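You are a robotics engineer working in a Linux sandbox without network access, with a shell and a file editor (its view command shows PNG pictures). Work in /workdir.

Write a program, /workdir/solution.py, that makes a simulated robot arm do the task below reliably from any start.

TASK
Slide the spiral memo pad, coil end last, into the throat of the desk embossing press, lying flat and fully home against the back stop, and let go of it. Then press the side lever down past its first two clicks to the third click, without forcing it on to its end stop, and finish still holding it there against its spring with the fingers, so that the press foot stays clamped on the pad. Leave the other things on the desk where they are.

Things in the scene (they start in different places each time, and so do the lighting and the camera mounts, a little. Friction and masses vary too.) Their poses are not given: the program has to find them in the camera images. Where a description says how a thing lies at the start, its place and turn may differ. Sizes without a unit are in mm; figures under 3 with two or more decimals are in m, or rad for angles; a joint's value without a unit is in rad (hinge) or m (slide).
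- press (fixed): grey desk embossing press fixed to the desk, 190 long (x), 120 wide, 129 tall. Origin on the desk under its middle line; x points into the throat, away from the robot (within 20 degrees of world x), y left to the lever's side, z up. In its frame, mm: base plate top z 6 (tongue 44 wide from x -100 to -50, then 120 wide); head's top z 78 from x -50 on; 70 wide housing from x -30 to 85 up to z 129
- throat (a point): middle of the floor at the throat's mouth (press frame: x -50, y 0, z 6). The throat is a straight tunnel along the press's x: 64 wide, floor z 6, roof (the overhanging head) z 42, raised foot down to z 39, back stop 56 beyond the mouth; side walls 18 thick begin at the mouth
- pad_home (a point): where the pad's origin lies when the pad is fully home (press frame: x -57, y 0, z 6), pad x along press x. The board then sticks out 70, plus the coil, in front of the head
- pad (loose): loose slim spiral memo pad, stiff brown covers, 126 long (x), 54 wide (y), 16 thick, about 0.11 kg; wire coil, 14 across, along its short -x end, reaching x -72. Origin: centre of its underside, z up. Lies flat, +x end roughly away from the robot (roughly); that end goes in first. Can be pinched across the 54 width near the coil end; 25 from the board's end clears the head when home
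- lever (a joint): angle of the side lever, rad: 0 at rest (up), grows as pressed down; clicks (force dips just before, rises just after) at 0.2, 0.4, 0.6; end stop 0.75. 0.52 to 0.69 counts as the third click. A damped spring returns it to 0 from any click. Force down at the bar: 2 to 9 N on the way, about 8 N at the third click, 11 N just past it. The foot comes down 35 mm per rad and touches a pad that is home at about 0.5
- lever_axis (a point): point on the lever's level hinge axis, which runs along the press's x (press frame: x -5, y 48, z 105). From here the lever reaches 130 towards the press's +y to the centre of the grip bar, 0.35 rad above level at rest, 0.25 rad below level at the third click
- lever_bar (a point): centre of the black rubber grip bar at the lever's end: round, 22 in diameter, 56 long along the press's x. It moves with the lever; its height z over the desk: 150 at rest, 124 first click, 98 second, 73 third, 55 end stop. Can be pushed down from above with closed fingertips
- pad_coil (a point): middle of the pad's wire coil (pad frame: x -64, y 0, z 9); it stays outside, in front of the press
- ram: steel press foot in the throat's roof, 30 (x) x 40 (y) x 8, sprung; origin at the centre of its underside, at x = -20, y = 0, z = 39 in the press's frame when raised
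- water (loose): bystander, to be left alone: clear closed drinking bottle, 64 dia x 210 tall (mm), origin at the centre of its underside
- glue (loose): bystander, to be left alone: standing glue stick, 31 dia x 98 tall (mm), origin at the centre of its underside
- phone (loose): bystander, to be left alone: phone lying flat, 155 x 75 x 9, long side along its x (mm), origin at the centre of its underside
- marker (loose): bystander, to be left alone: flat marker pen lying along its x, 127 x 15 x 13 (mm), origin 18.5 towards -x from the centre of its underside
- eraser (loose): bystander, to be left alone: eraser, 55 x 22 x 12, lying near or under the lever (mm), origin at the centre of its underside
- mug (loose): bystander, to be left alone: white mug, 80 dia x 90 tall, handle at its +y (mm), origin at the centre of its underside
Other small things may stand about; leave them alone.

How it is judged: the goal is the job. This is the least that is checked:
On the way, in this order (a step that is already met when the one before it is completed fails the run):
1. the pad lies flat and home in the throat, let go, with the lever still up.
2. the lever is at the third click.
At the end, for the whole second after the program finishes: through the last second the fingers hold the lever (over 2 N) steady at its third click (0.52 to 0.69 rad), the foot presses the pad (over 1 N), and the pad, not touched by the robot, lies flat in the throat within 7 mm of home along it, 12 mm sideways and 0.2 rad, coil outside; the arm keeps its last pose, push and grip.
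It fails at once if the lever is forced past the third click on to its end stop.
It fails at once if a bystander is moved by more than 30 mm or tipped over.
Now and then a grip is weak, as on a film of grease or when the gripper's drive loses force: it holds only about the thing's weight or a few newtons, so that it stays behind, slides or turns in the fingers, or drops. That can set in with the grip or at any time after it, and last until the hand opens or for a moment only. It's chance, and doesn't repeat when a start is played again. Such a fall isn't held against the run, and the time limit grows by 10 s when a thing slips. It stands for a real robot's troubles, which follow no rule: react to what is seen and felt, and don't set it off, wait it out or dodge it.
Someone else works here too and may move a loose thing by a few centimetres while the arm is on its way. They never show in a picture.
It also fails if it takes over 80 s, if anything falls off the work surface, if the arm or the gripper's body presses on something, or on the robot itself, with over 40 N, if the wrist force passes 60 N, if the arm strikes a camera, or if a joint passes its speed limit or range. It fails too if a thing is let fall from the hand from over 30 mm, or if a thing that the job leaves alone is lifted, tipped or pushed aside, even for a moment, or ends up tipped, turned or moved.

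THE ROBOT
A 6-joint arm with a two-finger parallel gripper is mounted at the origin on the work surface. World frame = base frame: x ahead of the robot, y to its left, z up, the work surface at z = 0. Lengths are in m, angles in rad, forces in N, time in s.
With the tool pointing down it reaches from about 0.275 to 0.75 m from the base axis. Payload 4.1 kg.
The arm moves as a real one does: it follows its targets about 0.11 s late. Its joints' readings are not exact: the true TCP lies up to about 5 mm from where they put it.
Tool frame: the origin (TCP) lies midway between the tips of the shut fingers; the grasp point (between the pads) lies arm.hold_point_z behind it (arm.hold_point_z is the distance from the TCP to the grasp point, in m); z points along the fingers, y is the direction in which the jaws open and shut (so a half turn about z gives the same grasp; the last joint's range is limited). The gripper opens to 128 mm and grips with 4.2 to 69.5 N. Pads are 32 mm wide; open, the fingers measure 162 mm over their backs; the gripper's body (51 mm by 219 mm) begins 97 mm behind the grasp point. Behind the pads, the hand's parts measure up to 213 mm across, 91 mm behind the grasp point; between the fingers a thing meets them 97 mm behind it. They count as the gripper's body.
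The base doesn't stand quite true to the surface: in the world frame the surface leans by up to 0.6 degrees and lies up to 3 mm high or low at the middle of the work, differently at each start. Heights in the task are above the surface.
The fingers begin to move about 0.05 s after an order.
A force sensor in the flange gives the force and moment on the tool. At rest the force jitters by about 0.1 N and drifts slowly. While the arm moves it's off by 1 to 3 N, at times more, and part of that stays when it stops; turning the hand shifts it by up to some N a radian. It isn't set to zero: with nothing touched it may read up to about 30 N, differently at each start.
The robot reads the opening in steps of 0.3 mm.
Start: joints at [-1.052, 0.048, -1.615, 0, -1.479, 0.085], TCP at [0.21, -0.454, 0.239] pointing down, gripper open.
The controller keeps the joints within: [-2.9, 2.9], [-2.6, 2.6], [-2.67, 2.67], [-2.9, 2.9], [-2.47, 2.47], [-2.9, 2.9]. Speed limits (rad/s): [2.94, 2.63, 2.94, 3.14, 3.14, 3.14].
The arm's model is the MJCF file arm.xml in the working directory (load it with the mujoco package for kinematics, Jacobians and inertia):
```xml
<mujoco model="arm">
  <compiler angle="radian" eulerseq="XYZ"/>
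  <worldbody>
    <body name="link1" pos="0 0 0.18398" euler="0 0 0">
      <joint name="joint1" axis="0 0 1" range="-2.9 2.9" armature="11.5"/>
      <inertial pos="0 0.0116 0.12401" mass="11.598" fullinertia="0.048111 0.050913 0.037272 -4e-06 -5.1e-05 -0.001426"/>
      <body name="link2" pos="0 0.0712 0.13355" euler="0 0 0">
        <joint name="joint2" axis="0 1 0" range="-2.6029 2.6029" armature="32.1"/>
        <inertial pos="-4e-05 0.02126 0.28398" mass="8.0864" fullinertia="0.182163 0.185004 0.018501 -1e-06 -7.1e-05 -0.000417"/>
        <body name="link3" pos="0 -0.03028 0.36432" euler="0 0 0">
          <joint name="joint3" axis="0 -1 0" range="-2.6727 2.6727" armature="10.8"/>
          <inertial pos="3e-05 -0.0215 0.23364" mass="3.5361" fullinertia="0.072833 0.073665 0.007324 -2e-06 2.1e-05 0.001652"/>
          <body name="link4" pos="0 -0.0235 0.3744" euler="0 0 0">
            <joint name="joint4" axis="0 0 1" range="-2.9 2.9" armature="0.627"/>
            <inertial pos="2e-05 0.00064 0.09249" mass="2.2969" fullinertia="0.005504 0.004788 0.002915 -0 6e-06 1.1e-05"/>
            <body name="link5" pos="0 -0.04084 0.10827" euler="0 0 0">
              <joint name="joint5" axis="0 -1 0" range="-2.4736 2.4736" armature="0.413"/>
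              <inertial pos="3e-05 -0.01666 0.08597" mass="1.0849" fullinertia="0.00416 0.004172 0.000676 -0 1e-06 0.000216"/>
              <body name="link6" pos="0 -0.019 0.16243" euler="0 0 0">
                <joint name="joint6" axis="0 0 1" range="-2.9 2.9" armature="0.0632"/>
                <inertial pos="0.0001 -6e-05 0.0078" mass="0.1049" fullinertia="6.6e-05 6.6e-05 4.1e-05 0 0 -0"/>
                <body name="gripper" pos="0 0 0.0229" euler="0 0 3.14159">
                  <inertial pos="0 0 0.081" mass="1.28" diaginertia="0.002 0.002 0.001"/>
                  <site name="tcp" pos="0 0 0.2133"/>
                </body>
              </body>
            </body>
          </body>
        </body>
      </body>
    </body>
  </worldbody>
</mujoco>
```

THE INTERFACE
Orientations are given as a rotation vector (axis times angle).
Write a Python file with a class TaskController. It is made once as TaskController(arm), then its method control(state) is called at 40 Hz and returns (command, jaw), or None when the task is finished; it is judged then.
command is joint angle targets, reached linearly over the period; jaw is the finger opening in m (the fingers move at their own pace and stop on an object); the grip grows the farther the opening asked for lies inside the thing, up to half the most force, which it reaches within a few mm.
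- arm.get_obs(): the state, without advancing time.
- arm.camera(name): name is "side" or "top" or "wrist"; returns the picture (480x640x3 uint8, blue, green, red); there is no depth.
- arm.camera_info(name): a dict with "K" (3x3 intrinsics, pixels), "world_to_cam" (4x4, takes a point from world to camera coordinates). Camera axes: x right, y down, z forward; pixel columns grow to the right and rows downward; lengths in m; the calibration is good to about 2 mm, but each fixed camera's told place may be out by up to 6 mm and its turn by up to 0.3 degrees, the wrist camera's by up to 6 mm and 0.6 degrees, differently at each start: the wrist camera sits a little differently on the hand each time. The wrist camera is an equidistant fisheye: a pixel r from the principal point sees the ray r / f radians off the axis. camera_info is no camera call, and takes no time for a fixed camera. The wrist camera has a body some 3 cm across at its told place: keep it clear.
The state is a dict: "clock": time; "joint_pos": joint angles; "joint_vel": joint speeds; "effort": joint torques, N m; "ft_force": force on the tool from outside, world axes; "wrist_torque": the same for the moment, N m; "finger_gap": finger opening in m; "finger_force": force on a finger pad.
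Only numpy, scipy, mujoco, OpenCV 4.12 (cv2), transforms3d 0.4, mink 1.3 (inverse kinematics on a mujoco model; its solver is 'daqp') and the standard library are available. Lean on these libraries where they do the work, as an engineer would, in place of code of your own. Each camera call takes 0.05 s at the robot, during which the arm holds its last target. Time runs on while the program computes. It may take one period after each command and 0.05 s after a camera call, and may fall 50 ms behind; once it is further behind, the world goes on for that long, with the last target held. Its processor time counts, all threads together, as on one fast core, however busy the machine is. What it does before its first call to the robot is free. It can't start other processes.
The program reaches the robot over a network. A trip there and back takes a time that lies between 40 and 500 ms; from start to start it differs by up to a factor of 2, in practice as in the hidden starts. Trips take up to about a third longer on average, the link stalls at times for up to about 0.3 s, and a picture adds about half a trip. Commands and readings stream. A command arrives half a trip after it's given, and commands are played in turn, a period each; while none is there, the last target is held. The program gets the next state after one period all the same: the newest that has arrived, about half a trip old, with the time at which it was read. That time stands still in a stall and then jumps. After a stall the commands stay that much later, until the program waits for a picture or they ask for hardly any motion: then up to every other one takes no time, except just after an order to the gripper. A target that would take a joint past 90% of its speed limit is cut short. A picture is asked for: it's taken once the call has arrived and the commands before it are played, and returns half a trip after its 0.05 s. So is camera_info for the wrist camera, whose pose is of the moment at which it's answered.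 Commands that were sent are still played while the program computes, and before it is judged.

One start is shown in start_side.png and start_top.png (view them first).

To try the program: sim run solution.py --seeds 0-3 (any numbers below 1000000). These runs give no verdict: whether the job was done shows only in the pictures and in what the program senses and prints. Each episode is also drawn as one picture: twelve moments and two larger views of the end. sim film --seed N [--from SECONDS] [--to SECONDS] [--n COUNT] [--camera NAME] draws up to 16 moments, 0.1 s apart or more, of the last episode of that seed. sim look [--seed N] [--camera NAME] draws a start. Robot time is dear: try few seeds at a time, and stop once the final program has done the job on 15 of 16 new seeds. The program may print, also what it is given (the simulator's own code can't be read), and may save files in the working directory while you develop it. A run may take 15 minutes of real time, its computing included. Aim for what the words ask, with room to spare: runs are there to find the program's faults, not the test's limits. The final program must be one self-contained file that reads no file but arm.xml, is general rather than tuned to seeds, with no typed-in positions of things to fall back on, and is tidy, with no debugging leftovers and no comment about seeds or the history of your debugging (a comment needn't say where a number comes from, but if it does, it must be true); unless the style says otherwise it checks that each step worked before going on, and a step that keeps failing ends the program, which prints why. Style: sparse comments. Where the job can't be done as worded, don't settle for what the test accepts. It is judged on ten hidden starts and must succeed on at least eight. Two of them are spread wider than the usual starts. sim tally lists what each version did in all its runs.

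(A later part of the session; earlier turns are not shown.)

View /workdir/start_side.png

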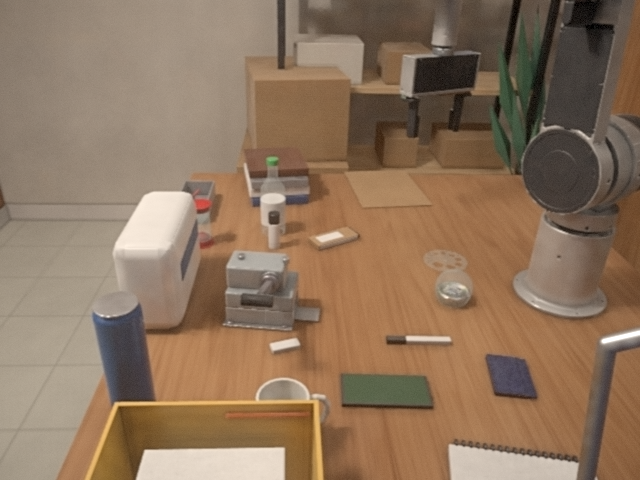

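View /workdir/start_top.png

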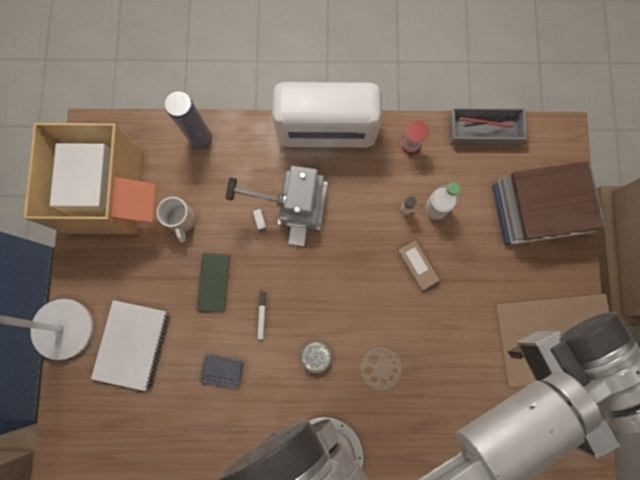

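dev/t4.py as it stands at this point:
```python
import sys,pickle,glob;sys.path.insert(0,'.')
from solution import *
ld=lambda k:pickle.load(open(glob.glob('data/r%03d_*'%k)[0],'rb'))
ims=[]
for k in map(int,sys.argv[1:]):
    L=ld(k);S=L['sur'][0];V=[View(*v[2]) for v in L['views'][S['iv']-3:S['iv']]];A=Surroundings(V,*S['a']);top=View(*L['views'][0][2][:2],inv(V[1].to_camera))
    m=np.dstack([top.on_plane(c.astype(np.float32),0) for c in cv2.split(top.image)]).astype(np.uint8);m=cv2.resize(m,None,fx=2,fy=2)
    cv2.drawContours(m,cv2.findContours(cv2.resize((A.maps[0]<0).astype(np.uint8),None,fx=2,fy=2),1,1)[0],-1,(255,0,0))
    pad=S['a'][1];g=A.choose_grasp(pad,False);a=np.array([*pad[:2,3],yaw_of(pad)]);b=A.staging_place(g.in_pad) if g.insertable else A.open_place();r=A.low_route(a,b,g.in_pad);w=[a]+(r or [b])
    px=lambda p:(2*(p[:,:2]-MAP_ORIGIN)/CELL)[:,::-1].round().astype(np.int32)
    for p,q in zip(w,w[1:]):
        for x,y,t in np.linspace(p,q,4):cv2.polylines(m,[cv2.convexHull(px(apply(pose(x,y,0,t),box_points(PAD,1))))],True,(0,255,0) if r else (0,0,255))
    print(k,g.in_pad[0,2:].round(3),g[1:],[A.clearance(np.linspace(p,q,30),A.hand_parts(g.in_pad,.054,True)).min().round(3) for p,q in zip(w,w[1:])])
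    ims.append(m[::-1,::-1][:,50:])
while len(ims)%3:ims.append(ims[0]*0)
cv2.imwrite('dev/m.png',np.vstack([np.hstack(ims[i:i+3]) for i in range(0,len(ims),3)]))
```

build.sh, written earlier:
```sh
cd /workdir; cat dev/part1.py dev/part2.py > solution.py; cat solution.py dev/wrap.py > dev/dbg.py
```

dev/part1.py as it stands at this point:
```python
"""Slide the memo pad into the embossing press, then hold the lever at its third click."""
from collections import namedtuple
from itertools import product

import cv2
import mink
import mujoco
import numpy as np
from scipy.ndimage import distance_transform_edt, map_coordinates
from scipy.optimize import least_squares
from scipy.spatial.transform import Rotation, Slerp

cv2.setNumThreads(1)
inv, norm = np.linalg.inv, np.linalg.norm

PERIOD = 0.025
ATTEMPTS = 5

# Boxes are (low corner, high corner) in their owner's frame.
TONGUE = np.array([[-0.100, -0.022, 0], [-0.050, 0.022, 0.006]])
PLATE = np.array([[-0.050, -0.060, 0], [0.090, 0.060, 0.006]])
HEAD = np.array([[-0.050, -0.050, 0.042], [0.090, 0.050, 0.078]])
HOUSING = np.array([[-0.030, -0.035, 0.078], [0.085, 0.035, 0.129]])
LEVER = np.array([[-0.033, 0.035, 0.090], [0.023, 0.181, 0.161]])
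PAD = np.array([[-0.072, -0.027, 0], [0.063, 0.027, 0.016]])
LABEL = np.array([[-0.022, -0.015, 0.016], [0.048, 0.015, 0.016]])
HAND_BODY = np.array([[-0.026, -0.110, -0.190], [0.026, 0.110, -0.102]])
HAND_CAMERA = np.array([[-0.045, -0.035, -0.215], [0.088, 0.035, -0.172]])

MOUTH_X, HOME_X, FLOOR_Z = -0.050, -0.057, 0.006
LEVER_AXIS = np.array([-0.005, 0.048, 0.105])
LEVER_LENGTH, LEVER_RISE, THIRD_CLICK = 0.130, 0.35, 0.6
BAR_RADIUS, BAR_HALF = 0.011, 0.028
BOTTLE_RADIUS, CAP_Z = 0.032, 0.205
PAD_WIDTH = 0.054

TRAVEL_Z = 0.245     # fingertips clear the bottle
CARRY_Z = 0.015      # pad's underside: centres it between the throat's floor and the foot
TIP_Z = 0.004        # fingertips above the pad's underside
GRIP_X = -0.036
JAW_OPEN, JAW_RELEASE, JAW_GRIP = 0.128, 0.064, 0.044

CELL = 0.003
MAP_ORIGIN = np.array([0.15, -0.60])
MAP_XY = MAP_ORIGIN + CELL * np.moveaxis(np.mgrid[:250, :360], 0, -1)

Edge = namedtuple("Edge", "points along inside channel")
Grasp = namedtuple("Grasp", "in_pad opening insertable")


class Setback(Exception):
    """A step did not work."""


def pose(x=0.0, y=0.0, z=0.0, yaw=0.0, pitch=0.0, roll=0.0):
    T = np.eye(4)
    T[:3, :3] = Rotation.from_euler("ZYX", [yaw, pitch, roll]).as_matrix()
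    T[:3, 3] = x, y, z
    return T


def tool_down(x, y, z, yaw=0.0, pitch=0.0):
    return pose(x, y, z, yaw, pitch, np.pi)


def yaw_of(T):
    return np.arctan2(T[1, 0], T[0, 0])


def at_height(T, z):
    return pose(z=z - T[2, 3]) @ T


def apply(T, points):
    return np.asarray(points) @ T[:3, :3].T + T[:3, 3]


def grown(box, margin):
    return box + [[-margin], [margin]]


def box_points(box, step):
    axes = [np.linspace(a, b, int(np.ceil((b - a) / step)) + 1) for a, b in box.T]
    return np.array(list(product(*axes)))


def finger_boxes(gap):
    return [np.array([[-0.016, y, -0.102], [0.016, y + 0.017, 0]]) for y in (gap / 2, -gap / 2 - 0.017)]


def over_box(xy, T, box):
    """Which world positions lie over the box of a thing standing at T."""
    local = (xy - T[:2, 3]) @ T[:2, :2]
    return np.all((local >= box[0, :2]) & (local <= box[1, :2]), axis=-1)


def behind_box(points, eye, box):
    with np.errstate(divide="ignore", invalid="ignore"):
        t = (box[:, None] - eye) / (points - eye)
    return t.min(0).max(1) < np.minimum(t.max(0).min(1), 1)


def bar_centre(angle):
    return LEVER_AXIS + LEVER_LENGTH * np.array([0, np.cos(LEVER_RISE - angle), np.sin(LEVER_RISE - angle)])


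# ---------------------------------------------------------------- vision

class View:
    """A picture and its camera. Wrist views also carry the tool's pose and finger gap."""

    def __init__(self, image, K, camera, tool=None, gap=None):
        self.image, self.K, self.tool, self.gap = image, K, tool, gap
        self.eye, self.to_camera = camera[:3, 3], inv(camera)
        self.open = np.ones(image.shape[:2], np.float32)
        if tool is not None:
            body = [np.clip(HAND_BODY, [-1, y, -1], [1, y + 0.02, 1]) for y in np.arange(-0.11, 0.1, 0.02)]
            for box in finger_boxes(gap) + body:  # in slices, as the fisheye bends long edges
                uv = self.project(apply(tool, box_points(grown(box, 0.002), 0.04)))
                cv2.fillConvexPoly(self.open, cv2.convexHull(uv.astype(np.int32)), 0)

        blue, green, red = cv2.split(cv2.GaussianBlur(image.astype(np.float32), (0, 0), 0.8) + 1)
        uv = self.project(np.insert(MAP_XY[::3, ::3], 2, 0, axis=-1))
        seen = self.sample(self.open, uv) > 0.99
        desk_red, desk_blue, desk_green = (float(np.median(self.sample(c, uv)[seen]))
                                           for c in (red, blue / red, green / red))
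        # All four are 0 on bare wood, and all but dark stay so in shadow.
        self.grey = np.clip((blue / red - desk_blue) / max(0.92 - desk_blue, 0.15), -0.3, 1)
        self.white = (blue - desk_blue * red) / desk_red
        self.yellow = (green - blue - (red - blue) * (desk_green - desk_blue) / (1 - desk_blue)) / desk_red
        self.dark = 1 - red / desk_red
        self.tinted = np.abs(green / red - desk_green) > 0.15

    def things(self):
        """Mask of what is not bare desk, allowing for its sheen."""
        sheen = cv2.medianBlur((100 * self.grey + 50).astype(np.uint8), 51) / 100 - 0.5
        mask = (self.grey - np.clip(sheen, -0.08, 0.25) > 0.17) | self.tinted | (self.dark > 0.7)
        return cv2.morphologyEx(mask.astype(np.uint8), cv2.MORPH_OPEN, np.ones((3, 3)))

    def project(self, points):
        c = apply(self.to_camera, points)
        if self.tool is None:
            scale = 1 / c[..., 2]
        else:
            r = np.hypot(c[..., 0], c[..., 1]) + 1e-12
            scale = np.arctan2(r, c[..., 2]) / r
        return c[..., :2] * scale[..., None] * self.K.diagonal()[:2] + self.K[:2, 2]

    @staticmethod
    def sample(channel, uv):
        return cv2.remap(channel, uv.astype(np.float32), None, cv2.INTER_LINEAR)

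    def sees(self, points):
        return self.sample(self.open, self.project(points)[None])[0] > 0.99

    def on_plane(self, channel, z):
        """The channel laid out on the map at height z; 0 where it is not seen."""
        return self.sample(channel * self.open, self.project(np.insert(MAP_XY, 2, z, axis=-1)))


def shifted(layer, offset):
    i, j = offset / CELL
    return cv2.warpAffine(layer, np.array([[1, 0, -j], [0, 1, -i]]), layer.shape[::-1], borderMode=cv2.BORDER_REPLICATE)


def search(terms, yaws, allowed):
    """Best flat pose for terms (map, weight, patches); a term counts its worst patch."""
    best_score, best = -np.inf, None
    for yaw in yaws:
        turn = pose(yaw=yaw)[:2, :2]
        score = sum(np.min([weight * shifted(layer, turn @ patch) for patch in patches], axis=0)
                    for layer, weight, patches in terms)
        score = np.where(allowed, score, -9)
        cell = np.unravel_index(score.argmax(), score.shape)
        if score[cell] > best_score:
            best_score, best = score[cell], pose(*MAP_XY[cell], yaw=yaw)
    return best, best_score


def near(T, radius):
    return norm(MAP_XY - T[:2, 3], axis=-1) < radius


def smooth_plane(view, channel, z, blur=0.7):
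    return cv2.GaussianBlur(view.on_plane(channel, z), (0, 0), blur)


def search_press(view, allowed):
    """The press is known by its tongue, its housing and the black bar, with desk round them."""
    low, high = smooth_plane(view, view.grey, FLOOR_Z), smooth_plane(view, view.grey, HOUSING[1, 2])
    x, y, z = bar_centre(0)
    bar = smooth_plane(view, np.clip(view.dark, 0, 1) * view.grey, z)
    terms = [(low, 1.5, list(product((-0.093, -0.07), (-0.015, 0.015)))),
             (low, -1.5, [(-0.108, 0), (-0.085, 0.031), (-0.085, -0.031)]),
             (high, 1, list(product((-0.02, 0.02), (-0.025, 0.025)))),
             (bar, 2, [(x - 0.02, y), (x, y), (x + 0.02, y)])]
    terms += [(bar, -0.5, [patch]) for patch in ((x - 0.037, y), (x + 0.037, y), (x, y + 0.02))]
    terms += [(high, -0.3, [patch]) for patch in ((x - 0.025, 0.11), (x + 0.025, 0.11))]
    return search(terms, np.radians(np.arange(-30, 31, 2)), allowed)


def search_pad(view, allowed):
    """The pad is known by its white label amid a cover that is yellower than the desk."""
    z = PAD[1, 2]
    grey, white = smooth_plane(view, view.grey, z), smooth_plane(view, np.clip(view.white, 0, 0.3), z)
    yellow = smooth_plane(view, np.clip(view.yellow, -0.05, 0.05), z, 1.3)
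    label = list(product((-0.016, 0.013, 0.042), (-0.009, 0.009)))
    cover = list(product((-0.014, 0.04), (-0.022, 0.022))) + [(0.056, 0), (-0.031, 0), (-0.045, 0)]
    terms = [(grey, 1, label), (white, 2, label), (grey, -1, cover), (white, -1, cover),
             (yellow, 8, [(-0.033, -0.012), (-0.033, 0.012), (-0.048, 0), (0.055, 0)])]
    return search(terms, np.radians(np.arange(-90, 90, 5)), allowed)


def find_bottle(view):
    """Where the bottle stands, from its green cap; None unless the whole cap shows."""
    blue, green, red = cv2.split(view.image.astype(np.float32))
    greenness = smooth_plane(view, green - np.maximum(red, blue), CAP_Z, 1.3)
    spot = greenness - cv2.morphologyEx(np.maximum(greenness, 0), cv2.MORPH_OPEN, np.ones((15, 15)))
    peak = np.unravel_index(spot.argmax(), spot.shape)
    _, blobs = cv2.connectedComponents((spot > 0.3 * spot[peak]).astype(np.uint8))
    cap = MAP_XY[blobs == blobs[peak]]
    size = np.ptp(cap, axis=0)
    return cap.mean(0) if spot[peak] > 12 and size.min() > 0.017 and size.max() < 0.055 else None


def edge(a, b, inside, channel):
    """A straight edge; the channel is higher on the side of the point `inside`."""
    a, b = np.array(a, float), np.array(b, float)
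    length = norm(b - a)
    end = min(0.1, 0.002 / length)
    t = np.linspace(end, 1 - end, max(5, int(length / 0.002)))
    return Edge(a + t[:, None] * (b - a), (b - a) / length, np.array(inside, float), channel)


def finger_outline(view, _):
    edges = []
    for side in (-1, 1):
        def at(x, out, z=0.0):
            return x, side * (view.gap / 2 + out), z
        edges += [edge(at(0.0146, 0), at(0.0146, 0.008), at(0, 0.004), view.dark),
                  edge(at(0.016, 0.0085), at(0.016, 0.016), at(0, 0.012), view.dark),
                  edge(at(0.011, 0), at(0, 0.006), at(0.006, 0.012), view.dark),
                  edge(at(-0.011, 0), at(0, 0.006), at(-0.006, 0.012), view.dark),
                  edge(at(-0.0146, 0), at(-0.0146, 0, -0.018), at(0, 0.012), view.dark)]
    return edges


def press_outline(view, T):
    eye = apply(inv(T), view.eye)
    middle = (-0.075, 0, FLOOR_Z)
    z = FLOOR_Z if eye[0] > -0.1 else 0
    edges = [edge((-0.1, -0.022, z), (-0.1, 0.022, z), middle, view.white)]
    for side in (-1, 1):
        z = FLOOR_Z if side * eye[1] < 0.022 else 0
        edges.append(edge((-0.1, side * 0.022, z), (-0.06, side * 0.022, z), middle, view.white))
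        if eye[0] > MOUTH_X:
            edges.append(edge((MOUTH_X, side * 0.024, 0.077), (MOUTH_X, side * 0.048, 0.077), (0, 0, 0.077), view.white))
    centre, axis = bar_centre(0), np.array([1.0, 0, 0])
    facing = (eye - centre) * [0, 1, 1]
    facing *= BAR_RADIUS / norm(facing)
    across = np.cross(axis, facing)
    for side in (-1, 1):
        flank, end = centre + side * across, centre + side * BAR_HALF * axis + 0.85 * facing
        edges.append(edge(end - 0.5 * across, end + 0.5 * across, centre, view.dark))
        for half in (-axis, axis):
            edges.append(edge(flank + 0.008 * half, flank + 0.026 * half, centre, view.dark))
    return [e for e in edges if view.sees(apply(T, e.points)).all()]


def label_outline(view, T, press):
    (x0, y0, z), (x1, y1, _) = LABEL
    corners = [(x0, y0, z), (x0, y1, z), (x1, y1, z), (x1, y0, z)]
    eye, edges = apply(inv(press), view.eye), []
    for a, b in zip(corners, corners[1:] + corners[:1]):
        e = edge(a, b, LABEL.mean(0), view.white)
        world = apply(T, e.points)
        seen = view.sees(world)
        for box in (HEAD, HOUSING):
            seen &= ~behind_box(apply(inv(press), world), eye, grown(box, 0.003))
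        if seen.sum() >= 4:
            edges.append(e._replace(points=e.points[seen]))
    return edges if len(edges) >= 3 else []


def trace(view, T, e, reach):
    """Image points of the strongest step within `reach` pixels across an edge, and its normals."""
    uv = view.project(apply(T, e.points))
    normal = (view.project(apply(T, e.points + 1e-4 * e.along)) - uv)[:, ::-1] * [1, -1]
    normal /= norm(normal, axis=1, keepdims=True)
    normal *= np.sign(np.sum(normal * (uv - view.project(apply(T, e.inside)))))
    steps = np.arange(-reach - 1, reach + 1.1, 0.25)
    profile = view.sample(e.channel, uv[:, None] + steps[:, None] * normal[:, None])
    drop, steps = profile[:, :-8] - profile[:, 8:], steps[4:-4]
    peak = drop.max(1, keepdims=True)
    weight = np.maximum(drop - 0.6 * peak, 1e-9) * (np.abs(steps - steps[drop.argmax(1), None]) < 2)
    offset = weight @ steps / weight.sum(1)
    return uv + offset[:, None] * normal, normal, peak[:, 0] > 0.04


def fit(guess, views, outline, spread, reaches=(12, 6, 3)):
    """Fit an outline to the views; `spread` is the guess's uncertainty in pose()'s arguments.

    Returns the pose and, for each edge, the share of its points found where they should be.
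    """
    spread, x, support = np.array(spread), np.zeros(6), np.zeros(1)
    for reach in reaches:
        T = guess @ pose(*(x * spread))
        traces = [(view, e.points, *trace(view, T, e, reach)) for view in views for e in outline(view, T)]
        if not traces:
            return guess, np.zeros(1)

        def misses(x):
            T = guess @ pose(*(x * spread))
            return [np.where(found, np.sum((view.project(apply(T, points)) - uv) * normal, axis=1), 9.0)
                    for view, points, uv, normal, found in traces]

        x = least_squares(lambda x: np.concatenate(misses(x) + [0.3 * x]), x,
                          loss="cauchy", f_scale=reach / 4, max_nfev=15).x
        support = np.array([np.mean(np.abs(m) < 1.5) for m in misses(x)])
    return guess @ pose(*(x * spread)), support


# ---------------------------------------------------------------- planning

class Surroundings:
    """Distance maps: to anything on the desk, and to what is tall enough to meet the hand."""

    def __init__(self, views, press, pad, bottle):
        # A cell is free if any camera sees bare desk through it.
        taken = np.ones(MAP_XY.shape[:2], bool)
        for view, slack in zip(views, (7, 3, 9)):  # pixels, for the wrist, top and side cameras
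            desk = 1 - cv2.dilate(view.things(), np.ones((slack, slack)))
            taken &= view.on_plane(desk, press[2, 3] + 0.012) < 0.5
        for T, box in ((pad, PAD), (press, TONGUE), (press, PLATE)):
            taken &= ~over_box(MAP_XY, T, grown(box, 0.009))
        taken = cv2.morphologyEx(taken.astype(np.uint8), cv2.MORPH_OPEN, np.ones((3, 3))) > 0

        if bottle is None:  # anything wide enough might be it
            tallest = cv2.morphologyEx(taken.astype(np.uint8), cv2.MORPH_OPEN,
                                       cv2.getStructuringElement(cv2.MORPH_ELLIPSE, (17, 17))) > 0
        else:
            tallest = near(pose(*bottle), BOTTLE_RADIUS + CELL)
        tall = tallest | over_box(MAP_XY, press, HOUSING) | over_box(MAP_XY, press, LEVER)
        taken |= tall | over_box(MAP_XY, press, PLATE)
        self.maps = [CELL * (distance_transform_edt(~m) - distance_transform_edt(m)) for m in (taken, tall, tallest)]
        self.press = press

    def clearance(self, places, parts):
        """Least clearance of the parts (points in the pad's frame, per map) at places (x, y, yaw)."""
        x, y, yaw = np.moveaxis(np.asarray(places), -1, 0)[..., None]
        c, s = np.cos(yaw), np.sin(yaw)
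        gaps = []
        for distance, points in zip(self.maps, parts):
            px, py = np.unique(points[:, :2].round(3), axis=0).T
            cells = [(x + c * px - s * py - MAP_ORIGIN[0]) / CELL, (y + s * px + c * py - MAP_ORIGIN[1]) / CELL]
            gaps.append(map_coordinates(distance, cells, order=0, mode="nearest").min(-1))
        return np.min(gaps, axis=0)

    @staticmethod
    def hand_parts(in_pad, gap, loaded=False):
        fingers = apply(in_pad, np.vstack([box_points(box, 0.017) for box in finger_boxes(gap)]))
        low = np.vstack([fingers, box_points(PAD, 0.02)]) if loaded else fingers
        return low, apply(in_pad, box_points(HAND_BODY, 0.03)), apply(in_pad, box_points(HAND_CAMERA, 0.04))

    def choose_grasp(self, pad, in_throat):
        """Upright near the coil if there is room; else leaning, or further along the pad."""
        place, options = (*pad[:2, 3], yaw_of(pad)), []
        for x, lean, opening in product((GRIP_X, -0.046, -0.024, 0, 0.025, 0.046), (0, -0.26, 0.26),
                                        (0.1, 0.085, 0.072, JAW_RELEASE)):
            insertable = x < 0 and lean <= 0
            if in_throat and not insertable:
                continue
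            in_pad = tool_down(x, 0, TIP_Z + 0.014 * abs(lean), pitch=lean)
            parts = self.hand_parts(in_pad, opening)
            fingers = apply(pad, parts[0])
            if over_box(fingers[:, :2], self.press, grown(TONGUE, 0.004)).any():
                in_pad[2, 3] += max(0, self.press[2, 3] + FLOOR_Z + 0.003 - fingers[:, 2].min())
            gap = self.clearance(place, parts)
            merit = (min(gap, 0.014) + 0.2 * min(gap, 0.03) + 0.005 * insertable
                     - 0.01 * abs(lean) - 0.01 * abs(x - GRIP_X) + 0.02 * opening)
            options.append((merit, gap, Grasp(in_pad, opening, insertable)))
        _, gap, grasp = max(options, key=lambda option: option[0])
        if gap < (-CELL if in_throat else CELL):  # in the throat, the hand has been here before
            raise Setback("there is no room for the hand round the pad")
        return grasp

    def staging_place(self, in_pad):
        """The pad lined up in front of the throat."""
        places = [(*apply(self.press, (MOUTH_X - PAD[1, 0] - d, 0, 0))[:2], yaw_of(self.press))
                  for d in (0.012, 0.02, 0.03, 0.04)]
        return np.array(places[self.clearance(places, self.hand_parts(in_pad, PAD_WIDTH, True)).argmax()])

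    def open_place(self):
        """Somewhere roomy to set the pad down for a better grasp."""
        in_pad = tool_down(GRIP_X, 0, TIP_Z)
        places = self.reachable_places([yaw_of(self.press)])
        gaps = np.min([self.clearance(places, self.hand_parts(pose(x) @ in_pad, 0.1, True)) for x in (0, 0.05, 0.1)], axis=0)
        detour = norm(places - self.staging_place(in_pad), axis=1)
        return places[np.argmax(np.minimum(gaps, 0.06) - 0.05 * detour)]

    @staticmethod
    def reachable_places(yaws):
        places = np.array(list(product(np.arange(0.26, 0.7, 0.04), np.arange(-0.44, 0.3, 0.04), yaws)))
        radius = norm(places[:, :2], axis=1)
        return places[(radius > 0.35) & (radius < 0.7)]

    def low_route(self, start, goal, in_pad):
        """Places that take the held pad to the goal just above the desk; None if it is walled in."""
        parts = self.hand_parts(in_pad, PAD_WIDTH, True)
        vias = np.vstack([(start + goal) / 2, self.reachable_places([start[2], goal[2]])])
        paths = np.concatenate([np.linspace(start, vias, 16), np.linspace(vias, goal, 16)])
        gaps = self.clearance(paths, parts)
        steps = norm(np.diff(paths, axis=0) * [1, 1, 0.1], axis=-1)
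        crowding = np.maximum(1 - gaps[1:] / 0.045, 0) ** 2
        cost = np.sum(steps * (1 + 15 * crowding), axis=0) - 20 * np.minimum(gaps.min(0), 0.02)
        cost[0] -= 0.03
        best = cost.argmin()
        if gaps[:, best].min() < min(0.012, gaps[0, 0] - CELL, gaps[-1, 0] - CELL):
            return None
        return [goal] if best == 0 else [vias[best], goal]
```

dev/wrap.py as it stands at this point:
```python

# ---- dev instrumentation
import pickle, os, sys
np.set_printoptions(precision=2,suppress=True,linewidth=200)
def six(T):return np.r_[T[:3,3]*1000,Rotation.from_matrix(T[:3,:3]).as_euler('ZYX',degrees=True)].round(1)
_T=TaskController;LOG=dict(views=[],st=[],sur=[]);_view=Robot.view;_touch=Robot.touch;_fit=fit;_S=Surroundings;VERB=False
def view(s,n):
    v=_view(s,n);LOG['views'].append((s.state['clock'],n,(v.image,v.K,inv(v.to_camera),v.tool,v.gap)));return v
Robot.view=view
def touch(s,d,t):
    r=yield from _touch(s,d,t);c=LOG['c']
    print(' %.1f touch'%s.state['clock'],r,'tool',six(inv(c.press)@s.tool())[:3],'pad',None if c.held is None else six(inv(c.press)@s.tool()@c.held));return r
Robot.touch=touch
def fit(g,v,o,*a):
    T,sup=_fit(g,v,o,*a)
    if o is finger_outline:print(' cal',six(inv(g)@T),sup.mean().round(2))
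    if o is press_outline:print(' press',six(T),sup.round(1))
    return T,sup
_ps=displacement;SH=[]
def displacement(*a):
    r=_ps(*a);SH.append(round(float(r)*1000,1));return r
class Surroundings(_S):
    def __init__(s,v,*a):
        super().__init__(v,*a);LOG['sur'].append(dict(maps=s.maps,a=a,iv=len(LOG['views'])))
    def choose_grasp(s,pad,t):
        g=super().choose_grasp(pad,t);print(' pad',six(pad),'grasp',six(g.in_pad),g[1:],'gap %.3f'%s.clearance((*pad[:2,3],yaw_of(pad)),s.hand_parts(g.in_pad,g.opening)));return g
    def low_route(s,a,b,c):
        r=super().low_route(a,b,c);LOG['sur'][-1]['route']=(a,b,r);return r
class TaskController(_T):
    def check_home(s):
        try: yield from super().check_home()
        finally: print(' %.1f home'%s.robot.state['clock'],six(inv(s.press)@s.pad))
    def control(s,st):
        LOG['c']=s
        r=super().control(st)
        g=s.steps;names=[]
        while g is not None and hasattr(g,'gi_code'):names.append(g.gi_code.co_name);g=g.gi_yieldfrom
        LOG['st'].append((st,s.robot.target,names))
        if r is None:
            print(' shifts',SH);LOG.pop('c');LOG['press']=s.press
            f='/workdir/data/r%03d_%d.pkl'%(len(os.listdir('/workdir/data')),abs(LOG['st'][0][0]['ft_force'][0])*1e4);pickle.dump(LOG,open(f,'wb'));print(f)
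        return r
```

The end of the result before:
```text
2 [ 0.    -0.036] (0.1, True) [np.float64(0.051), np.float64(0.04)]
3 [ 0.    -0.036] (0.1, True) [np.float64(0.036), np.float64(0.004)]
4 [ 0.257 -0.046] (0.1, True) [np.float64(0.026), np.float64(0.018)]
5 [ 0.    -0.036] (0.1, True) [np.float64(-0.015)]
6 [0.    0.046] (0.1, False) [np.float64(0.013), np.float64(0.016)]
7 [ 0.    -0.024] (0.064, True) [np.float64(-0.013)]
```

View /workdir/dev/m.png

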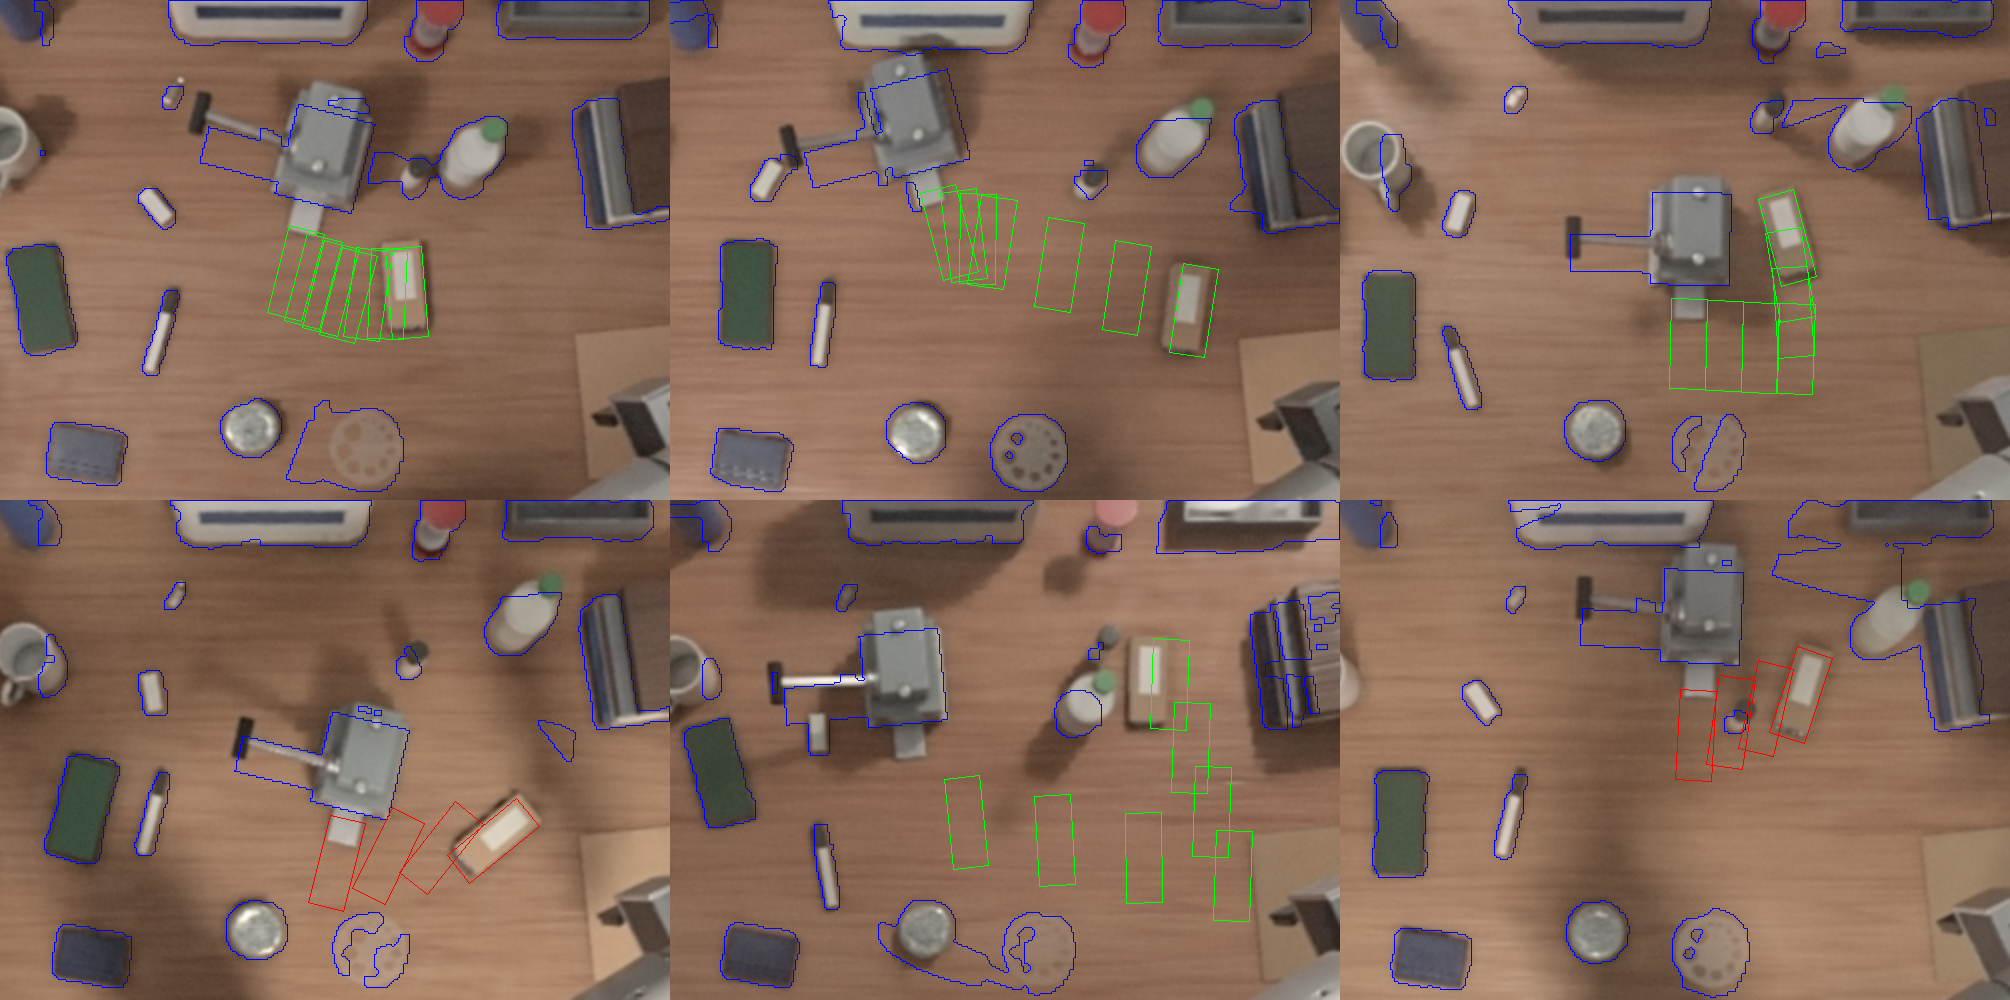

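```bash
cd /workdir; python - <<'E'
def rep(s,a,b):
    assert s.count(a)==1,a
    return s.replace(a,b)
s=open('dev/part1.py').read()
s=rep(s,'''        sheen = cv2.medianBlur((100 * self.grey + 50).astype(np.uint8), 51) / 100 - 0.5
        mask = (self.grey - np.clip(sheen, -0.08, 0.25) > 0.17) |''','''        sheen = cv2.resize(percentile_filter(self.grey[::8, ::8], 15, size=11), self.grey.shape[::-1])
        mask = (self.grey - np.clip(sheen, -0.08, 0.25) > 0.18) |''')
s=rep(s,"import distance_transform_edt, map_coordinates","import distance_transform_edt, map_coordinates, percentile_filter")
s=rep(s,"from scipy.spatial.transform","from scipy.sparse import csr_matrix\nfrom scipy.sparse.csgraph import dijkstra\nfrom scipy.spatial import KDTree\nfrom scipy.spatial.transform")
s=s[:s.index("    def open_place")]+'''    def open_place(self):
        """Somewhere roomy to set the pad down for a better grasp."""
        in_pad = tool_down(GRIP_X, 0, TIP_Z)
        places = self.lattice(0.03, [yaw_of(self.press)])
        gaps = np.min([self.clearance(places, self.hand_parts(pose(x) @ in_pad, 0.1, True))
                       for x in (0, 0.05, 0.1)], axis=0)
        detour = norm(places - self.staging_place(in_pad), axis=1)
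        return places[np.argmax(np.minimum(gaps, 0.06) - 0.05 * detour)]

    @staticmethod
    def lattice(step, yaws):
        axes = np.meshgrid(np.arange(0.25, 0.72, step), np.arange(-0.48, 0.3, step), yaws)
        places = np.stack(axes, axis=-1).reshape(-1, 3)
        radius = norm(places[:, :2], axis=1)
        return places[(radius > 0.34) & (radius < 0.74)]

    def low_route(self, start, goal, in_pad):
        """Places that take the held pad to the goal just above the desk; None if it is walled in."""
        parts, step, metric = self.hand_parts(in_pad, PAD_WIDTH, True), 0.012, [1, 1, 0.08]
        yaws = np.linspace(start[2], goal[2], int(abs(goal[2] - start[2]) / 0.15) + 2)
        places = np.vstack([start, goal, self.lattice(step, yaws)])
        gaps = self.clearance(places, parts)
        free = gaps >= min(0.012, *gaps[:2])
        places, gaps = places[free], gaps[free]
        toll = 1 + 30 * np.maximum(1 - gaps / 0.05, 0) ** 2
        a, b = KDTree(places * metric).query_pairs(1.8 * step, output_type="ndarray").T
        costs = norm((places[a] - places[b]) * metric, axis=1) * (toll[a] + toll[b])
        _, onward = dijkstra(csr_matrix((costs, (a, b)), shape=(len(places),) * 2), False, 1, True)
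        if onward[0] < 0:
            return None
        path = [0]
        while path[-1] != 1:
            path.append(onward[path[-1]])

        def as_roomy_straight(leg):
            straight = self.clearance(np.linspace(places[leg[0]], places[leg[-1]], 2 * len(leg) - 1), parts)
            allowed = np.minimum(np.repeat(gaps[leg], 2)[1:], 0.03) - 0.008
            return np.all(straight >= np.maximum(allowed, min(gaps[leg].min(), 0.02) - 0.002))

        route = []
        while len(path) > 1:
            end = next((i for i in range(len(path) - 1, 1, -1) if as_roomy_straight(path[:i + 1])), 1)
            route.append(places[path[end]])
            path = path[end:]
        return route
'''
open('dev/part1.py','w').write(s)
E
sh dev/build.sh; time python dev/t4.py 2 3 4 5 6 7
```

View /workdir/dev/m.png

```text
2 [ 0.    -0.036] (0.1, True) [np.float64(0.034)]
3 [ 0.    -0.036] (0.1, True) [np.float64(0.004)]
4 [ 0.257 -0.046] (0.1, True) [np.float64(0.024), np.float64(0.011), np.float64(0.008)]
5 [ 0.    -0.036] (0.1, True) [np.float64(-0.015)]
6 [0.    0.046] (0.085, False) [np.float64(0.017), np.float64(0.023), np.float64(0.018), np.float64(0.057)]
7 [ 0.    -0.024] (0.064, True) [np.float64(0.023), np.float64(0.027), np.float64(0.028), np.float64(0.008)]

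real	0m2.684s
user	0m2.782s
sys	0m0.323s
```

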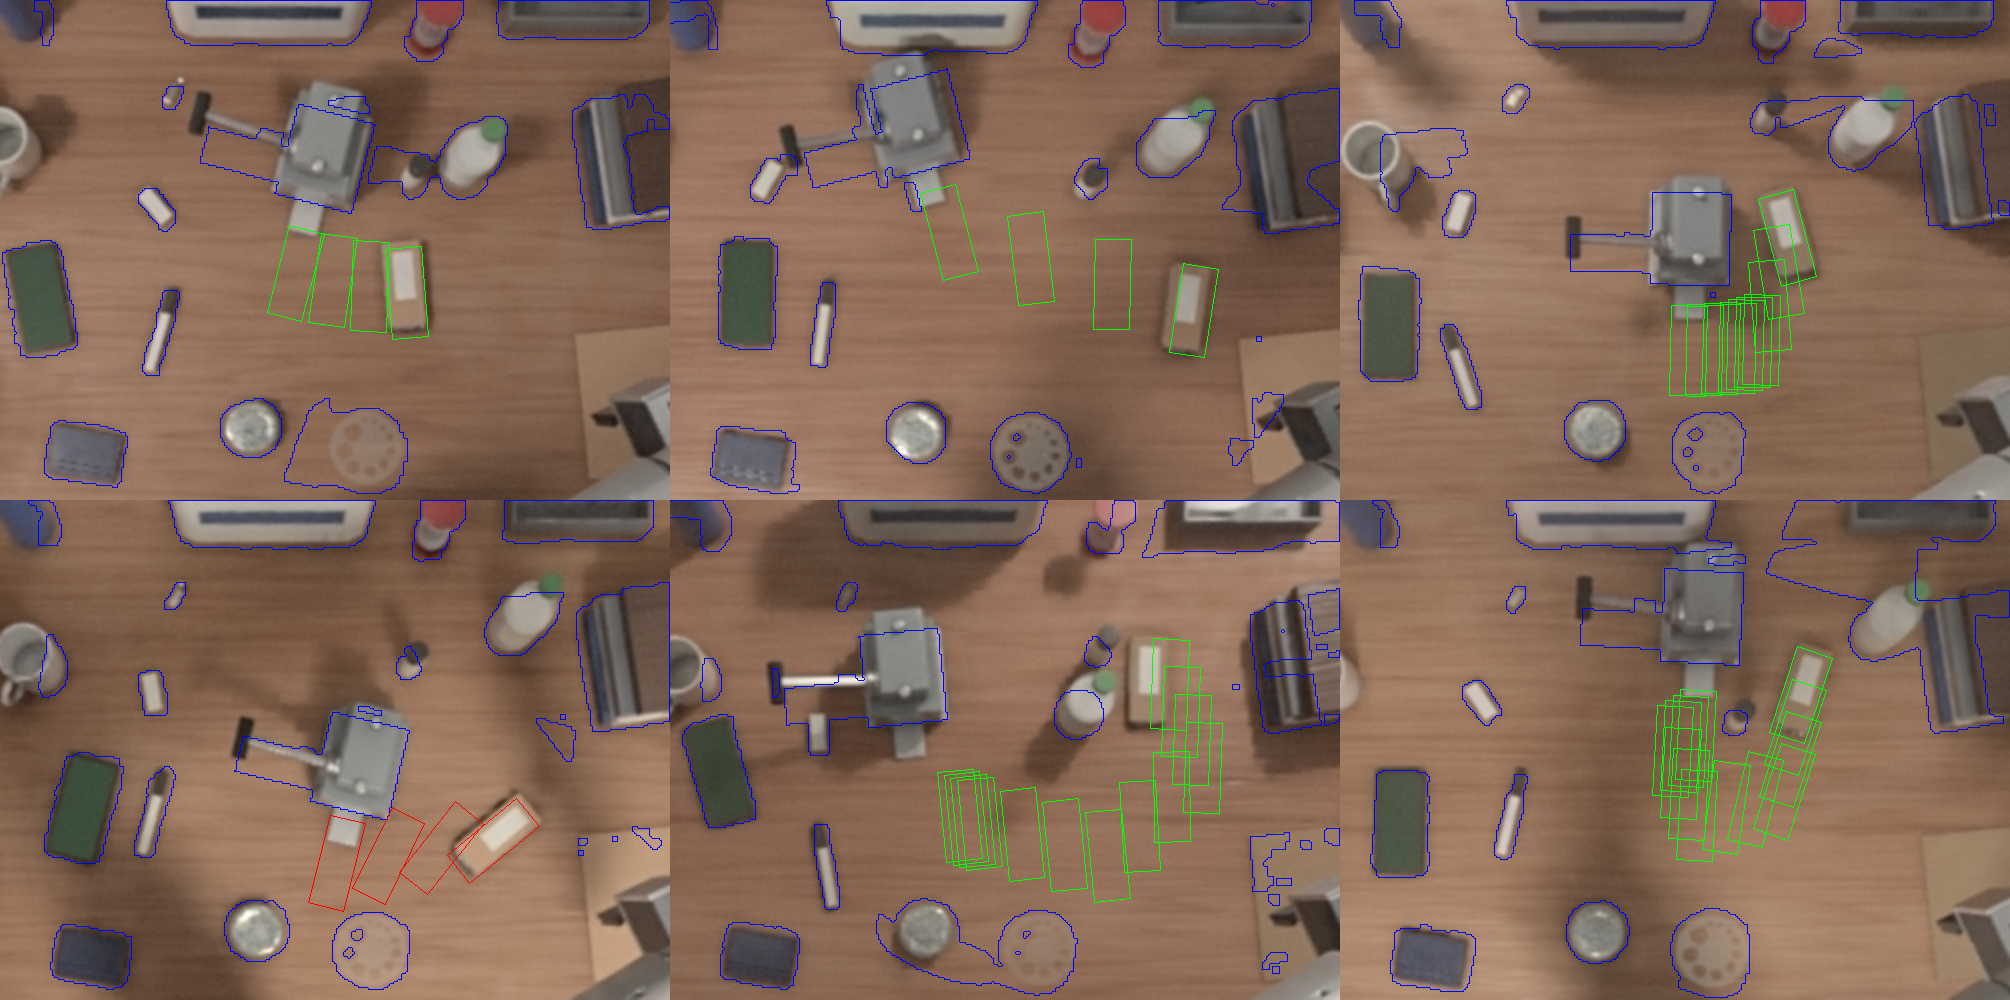

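```bash
cd /workdir; python - <<'E'
def rep(s,a,b):
    assert s.count(a)==1,a
    return s.replace(a,b)
s=open('dev/part1.py').read()
s=rep(s,"taken = cv2.morphologyEx(taken.astype(np.uint8), cv2.MORPH_OPEN, np.ones((3, 3))) > 0","taken = wider_than(taken, 0.015)")
s=rep(s,'''cv2.morphologyEx(taken.astype(np.uint8), cv2.MORPH_OPEN,
                                       cv2.getStructuringElement(cv2.MORPH_ELLIPSE, (17, 17))) > 0''',"wider_than(taken, 0.051)")
s=rep(s,"class Surroundings:",'''def wider_than(mask, width):
    disc = cv2.getStructuringElement(cv2.MORPH_ELLIPSE, (round(width / CELL),) * 2)
    return cv2.morphologyEx(mask.astype(np.uint8), cv2.MORPH_OPEN, disc) > 0


class Surroundings:''')
open('dev/part1.py','w').write(s)
s=open('dev/wrap.py').read()
s=s.replace("print(' press',six(T),sup.round(1))","print(' press',six(T),sup.mean().round(2),end=';')").replace("sup.mean().round(2))\n    if o is press","sup.mean().round(2))\n    if o is press")
open('dev/wrap.py','w').write(s)
E
sh dev/build.sh; sim run dev/dbg.py --seeds 6,11,38,16
```

```text
seed 6: ran (42.07 s, 1.43 s of it while the program computed)
  peaks (forces smoothed over 0.04 s; joint_speed as a share of its limit): {'wrist_N': 12.25, 'joint_speed': 0.36}
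  printed:
     cal [-0.8  3.2 -5.1 -0.2 -0.   0. ] 0.92
     press [ 702.2 -139.1   -1.5   -3.1    0.9   -0.9] 0.98; press [ 703.  -138.7    1.    -3.2    0.5   -0. ] 0.98; press [ 702.3 -136.2    1.    -3.2    0.5   -0. ] 0.89; pad [ 610.5 -288.7    1.4  -18.     0.     0. ] grasp [-24.   0.   4.   0.   0. 180.] (0.064, True) gap 0.027
     26.7 touch True tool [-116.9   -0.1    9.2] pad [-92.9   0.2   5.3  -0.1   1.4   0.9]
     30.0 touch True tool [-81.7   0.   10.2] pad [-57.8   0.3   6.3  -0.1   1.5   0.9]
     32.6 home [-57.9  -0.3   4.2  -0.1  -0.5   0. ]
    Done: the pad is home and the lever is held at its third click
     shifts [1.0, 1.0, 1.0, 1.3, 1.3, 0.0, 0.0, 0.0, 0.0, 0.1, 0.2, 0.2, 0.1, 0.1, 0.3, 0.3, 0.1, 0.1, 0.2, 0.2, 0.1, 0.0, 0.2, 0.2, 0.1, 1.5, 1.5, 1.0]
    /workdir/data/r009_27006.pkl
seed 11: ran (40.76 s, 1.27 s of it while the program computed)
  peaks (forces smoothed over 0.04 s; joint_speed as a share of its limit): {'wrist_N': 12.49, 'joint_speed': 0.41}
  printed:
     cal [-4.8  3.6  1.4  0.2 -0.  -0.1] 0.98
     press [ 479.5 -133.2   -4.   -13.7    0.2   -1.5] 0.98; press [ 480.2 -131.8   -2.4  -13.7    0.1   -0.2] 0.96; press [ 472.7 -127.7   -2.4  -13.7    0.1   -0.2] 1.0; pad [ 391.1 -339.3    0.8  -50.9    0.     0. ] grasp [-36.   0.   4.   0.   0. 180.] (0.1, True) gap 0.064
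     25.7 touch True tool [-129.    -0.    10.1] pad [-92.7  -0.    6.1   0.2  -0.9  -0.9]
     28.8 touch True tool [-93.9  -0.   11.3] pad [-57.5   0.    7.2   0.2  -0.9  -0.9]
     31.3 home [-58.3  -1.1   7.9   0.   -0.1   0.2]
    Done: the pad is home and the lever is held at its third click
     shifts [2.7, 0.6, 0.6, 1.0, 1.0, 0.0, 0.0, 0.0, 0.0, 0.1, 0.0, 0.0, 0.1, 0.1, 0.1, 0.2, 0.3, 0.3, 0.3, 0.2, 0.2, 1.0, 1.1, 0.3]
    /workdir/data/r008_44339.pkl
seed 38: ran (56.5 s, 1.8 s of it while the program computed)
  peaks (forces smoothed over 0.04 s; joint_speed as a share of its limit): {'wrist_N': 12.2, 'joint_speed': 0.6}; upsets: ['pad was moved 34 mm at 8.1 s']
  printed:
     cal [-3.4  2.5 -2.1  0.3 -0.   0. ] 0.97
     press [610.9  51.   -2.8   5.9   0.7  -1.1] 0.98; press [611.6  51.4  -0.4   5.7   0.2  -0.4] 0.98; press [614.7  58.7  -0.4   5.7   0.2  -0.4] 0.89; pad [ 626.9 -345.8    2.8   -1.9    0.     0. ] grasp [ 46.   0.   4.   0.   0. 180.] (0.085, False) gap 0.030
    22.6 s, load_pad, try 1: the pad's coil end was hemmed in; setting it down in the open
     27.2 touch False tool [-142.9  -63.     3.7] pad [-188.5  -62.9   -0.1   -0.2   -0.5    0. ]
     pad [429.8 -31.3  -0.2   5.5   0.    0. ] grasp [-36.   0.   4.   0.   0. 180.] (0.1, True) gap 0.078
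     41.4 touch True tool [-128.9   -0.     9.5] pad [-92.9   0.    5.5   0.    0.3   0.2]
     44.5 touch True tool [-94.1  -0.   10.5] pad [-58.1   0.    6.4   0.    0.4   0.2]
     47.2 home [-58.4  -0.6   4.9  -0.2  -0.2   0.4]
    Done: the pad is home and the lever is held at its third click
     shifts [1.3, 0.6, 0.7, 0.7, 0.1, 0.1, 0.1, 0.1, 0.1, 0.1, 0.1, 0.3, 0.4, 0.3, 0.3, 0.1, 0.4, 0.3, 0.2, 1.2, 0.2, 0.2, 0.4, 0.4, 0.0, 0.0, 0.0, 0.0, 0.0, 0.0, 0.1, 0.1, 1.1, 1.1, 0.7]
    /workdir/data/r011_73429.pkl
seed 16: ran (44.93 s, 1.97 s of it while the program computed)
  peaks (forces smoothed over 0.04 s; joint_speed as a share of its limit): {'wrist_N': 12.23, 'joint_speed': 0.55}; upsets: ['pad was moved 20 mm at 8.1 s']
  printed:
     cal [-3.9  0.7 -3.4  0.2 -0.  -0. ] 1.0
     press [508.3  21.9   0.7  -3.3   1.   -1.2] 0.97; press [509.   22.3   2.6  -3.4   0.5  -0.4] 0.98; press [505.2  20.4   2.6  -3.4   0.5  -0.4] 1.0; pad [ 609.8 -298.6    2.    21.3    0.     0. ] grasp [-46.    0.    7.6   0.  -14.9 180. ] (0.064, True) gap 0.012
     30.1 touch True tool [-138.8    0.1   11.6] pad [-92.3   0.2   3.7   0.   -0.6   0.1]
     33.3 touch True tool [-104.    -0.    12.6] pad [-57.5   0.    4.6  -0.   -0.5   0.1]
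     35.6 home [-58.3  -1.1   5.1  -0.1  -0.5   0.4]
    Done: the pad is home and the lever is held at its third click
     shifts [2.0, 0.6, 0.6, 0.4, 0.6, 0.1, 0.1, 0.1, 0.0, 0.1, 0.1, 0.1, 0.0, 0.1, 0.1, 0.1, 0.1, 0.2, 0.1, 0.1, 0.2, 0.2, 0.1, 0.1, 0.2, 0.1, 0.1, 0.1, 0.1, 0.2, 0.2, 0.2, 0.1, 0.3, 0.2, 0.2, 0.3, 0.2, 0.2, 0.2, 0.2, 0.8, 1.0, 0.8]
    /workdir/data/r010_35104.pkl
seed 6 drawn, picture: /workdir/pics/film_12_6.png
seed 11 drawn, picture: /workdir/pics/film_12_11.png
seed 16 drawn, picture: /workdir/pics/film_12_16.png
seed 38 drawn, picture: /workdir/pics/film_12_38.png
4 run
```

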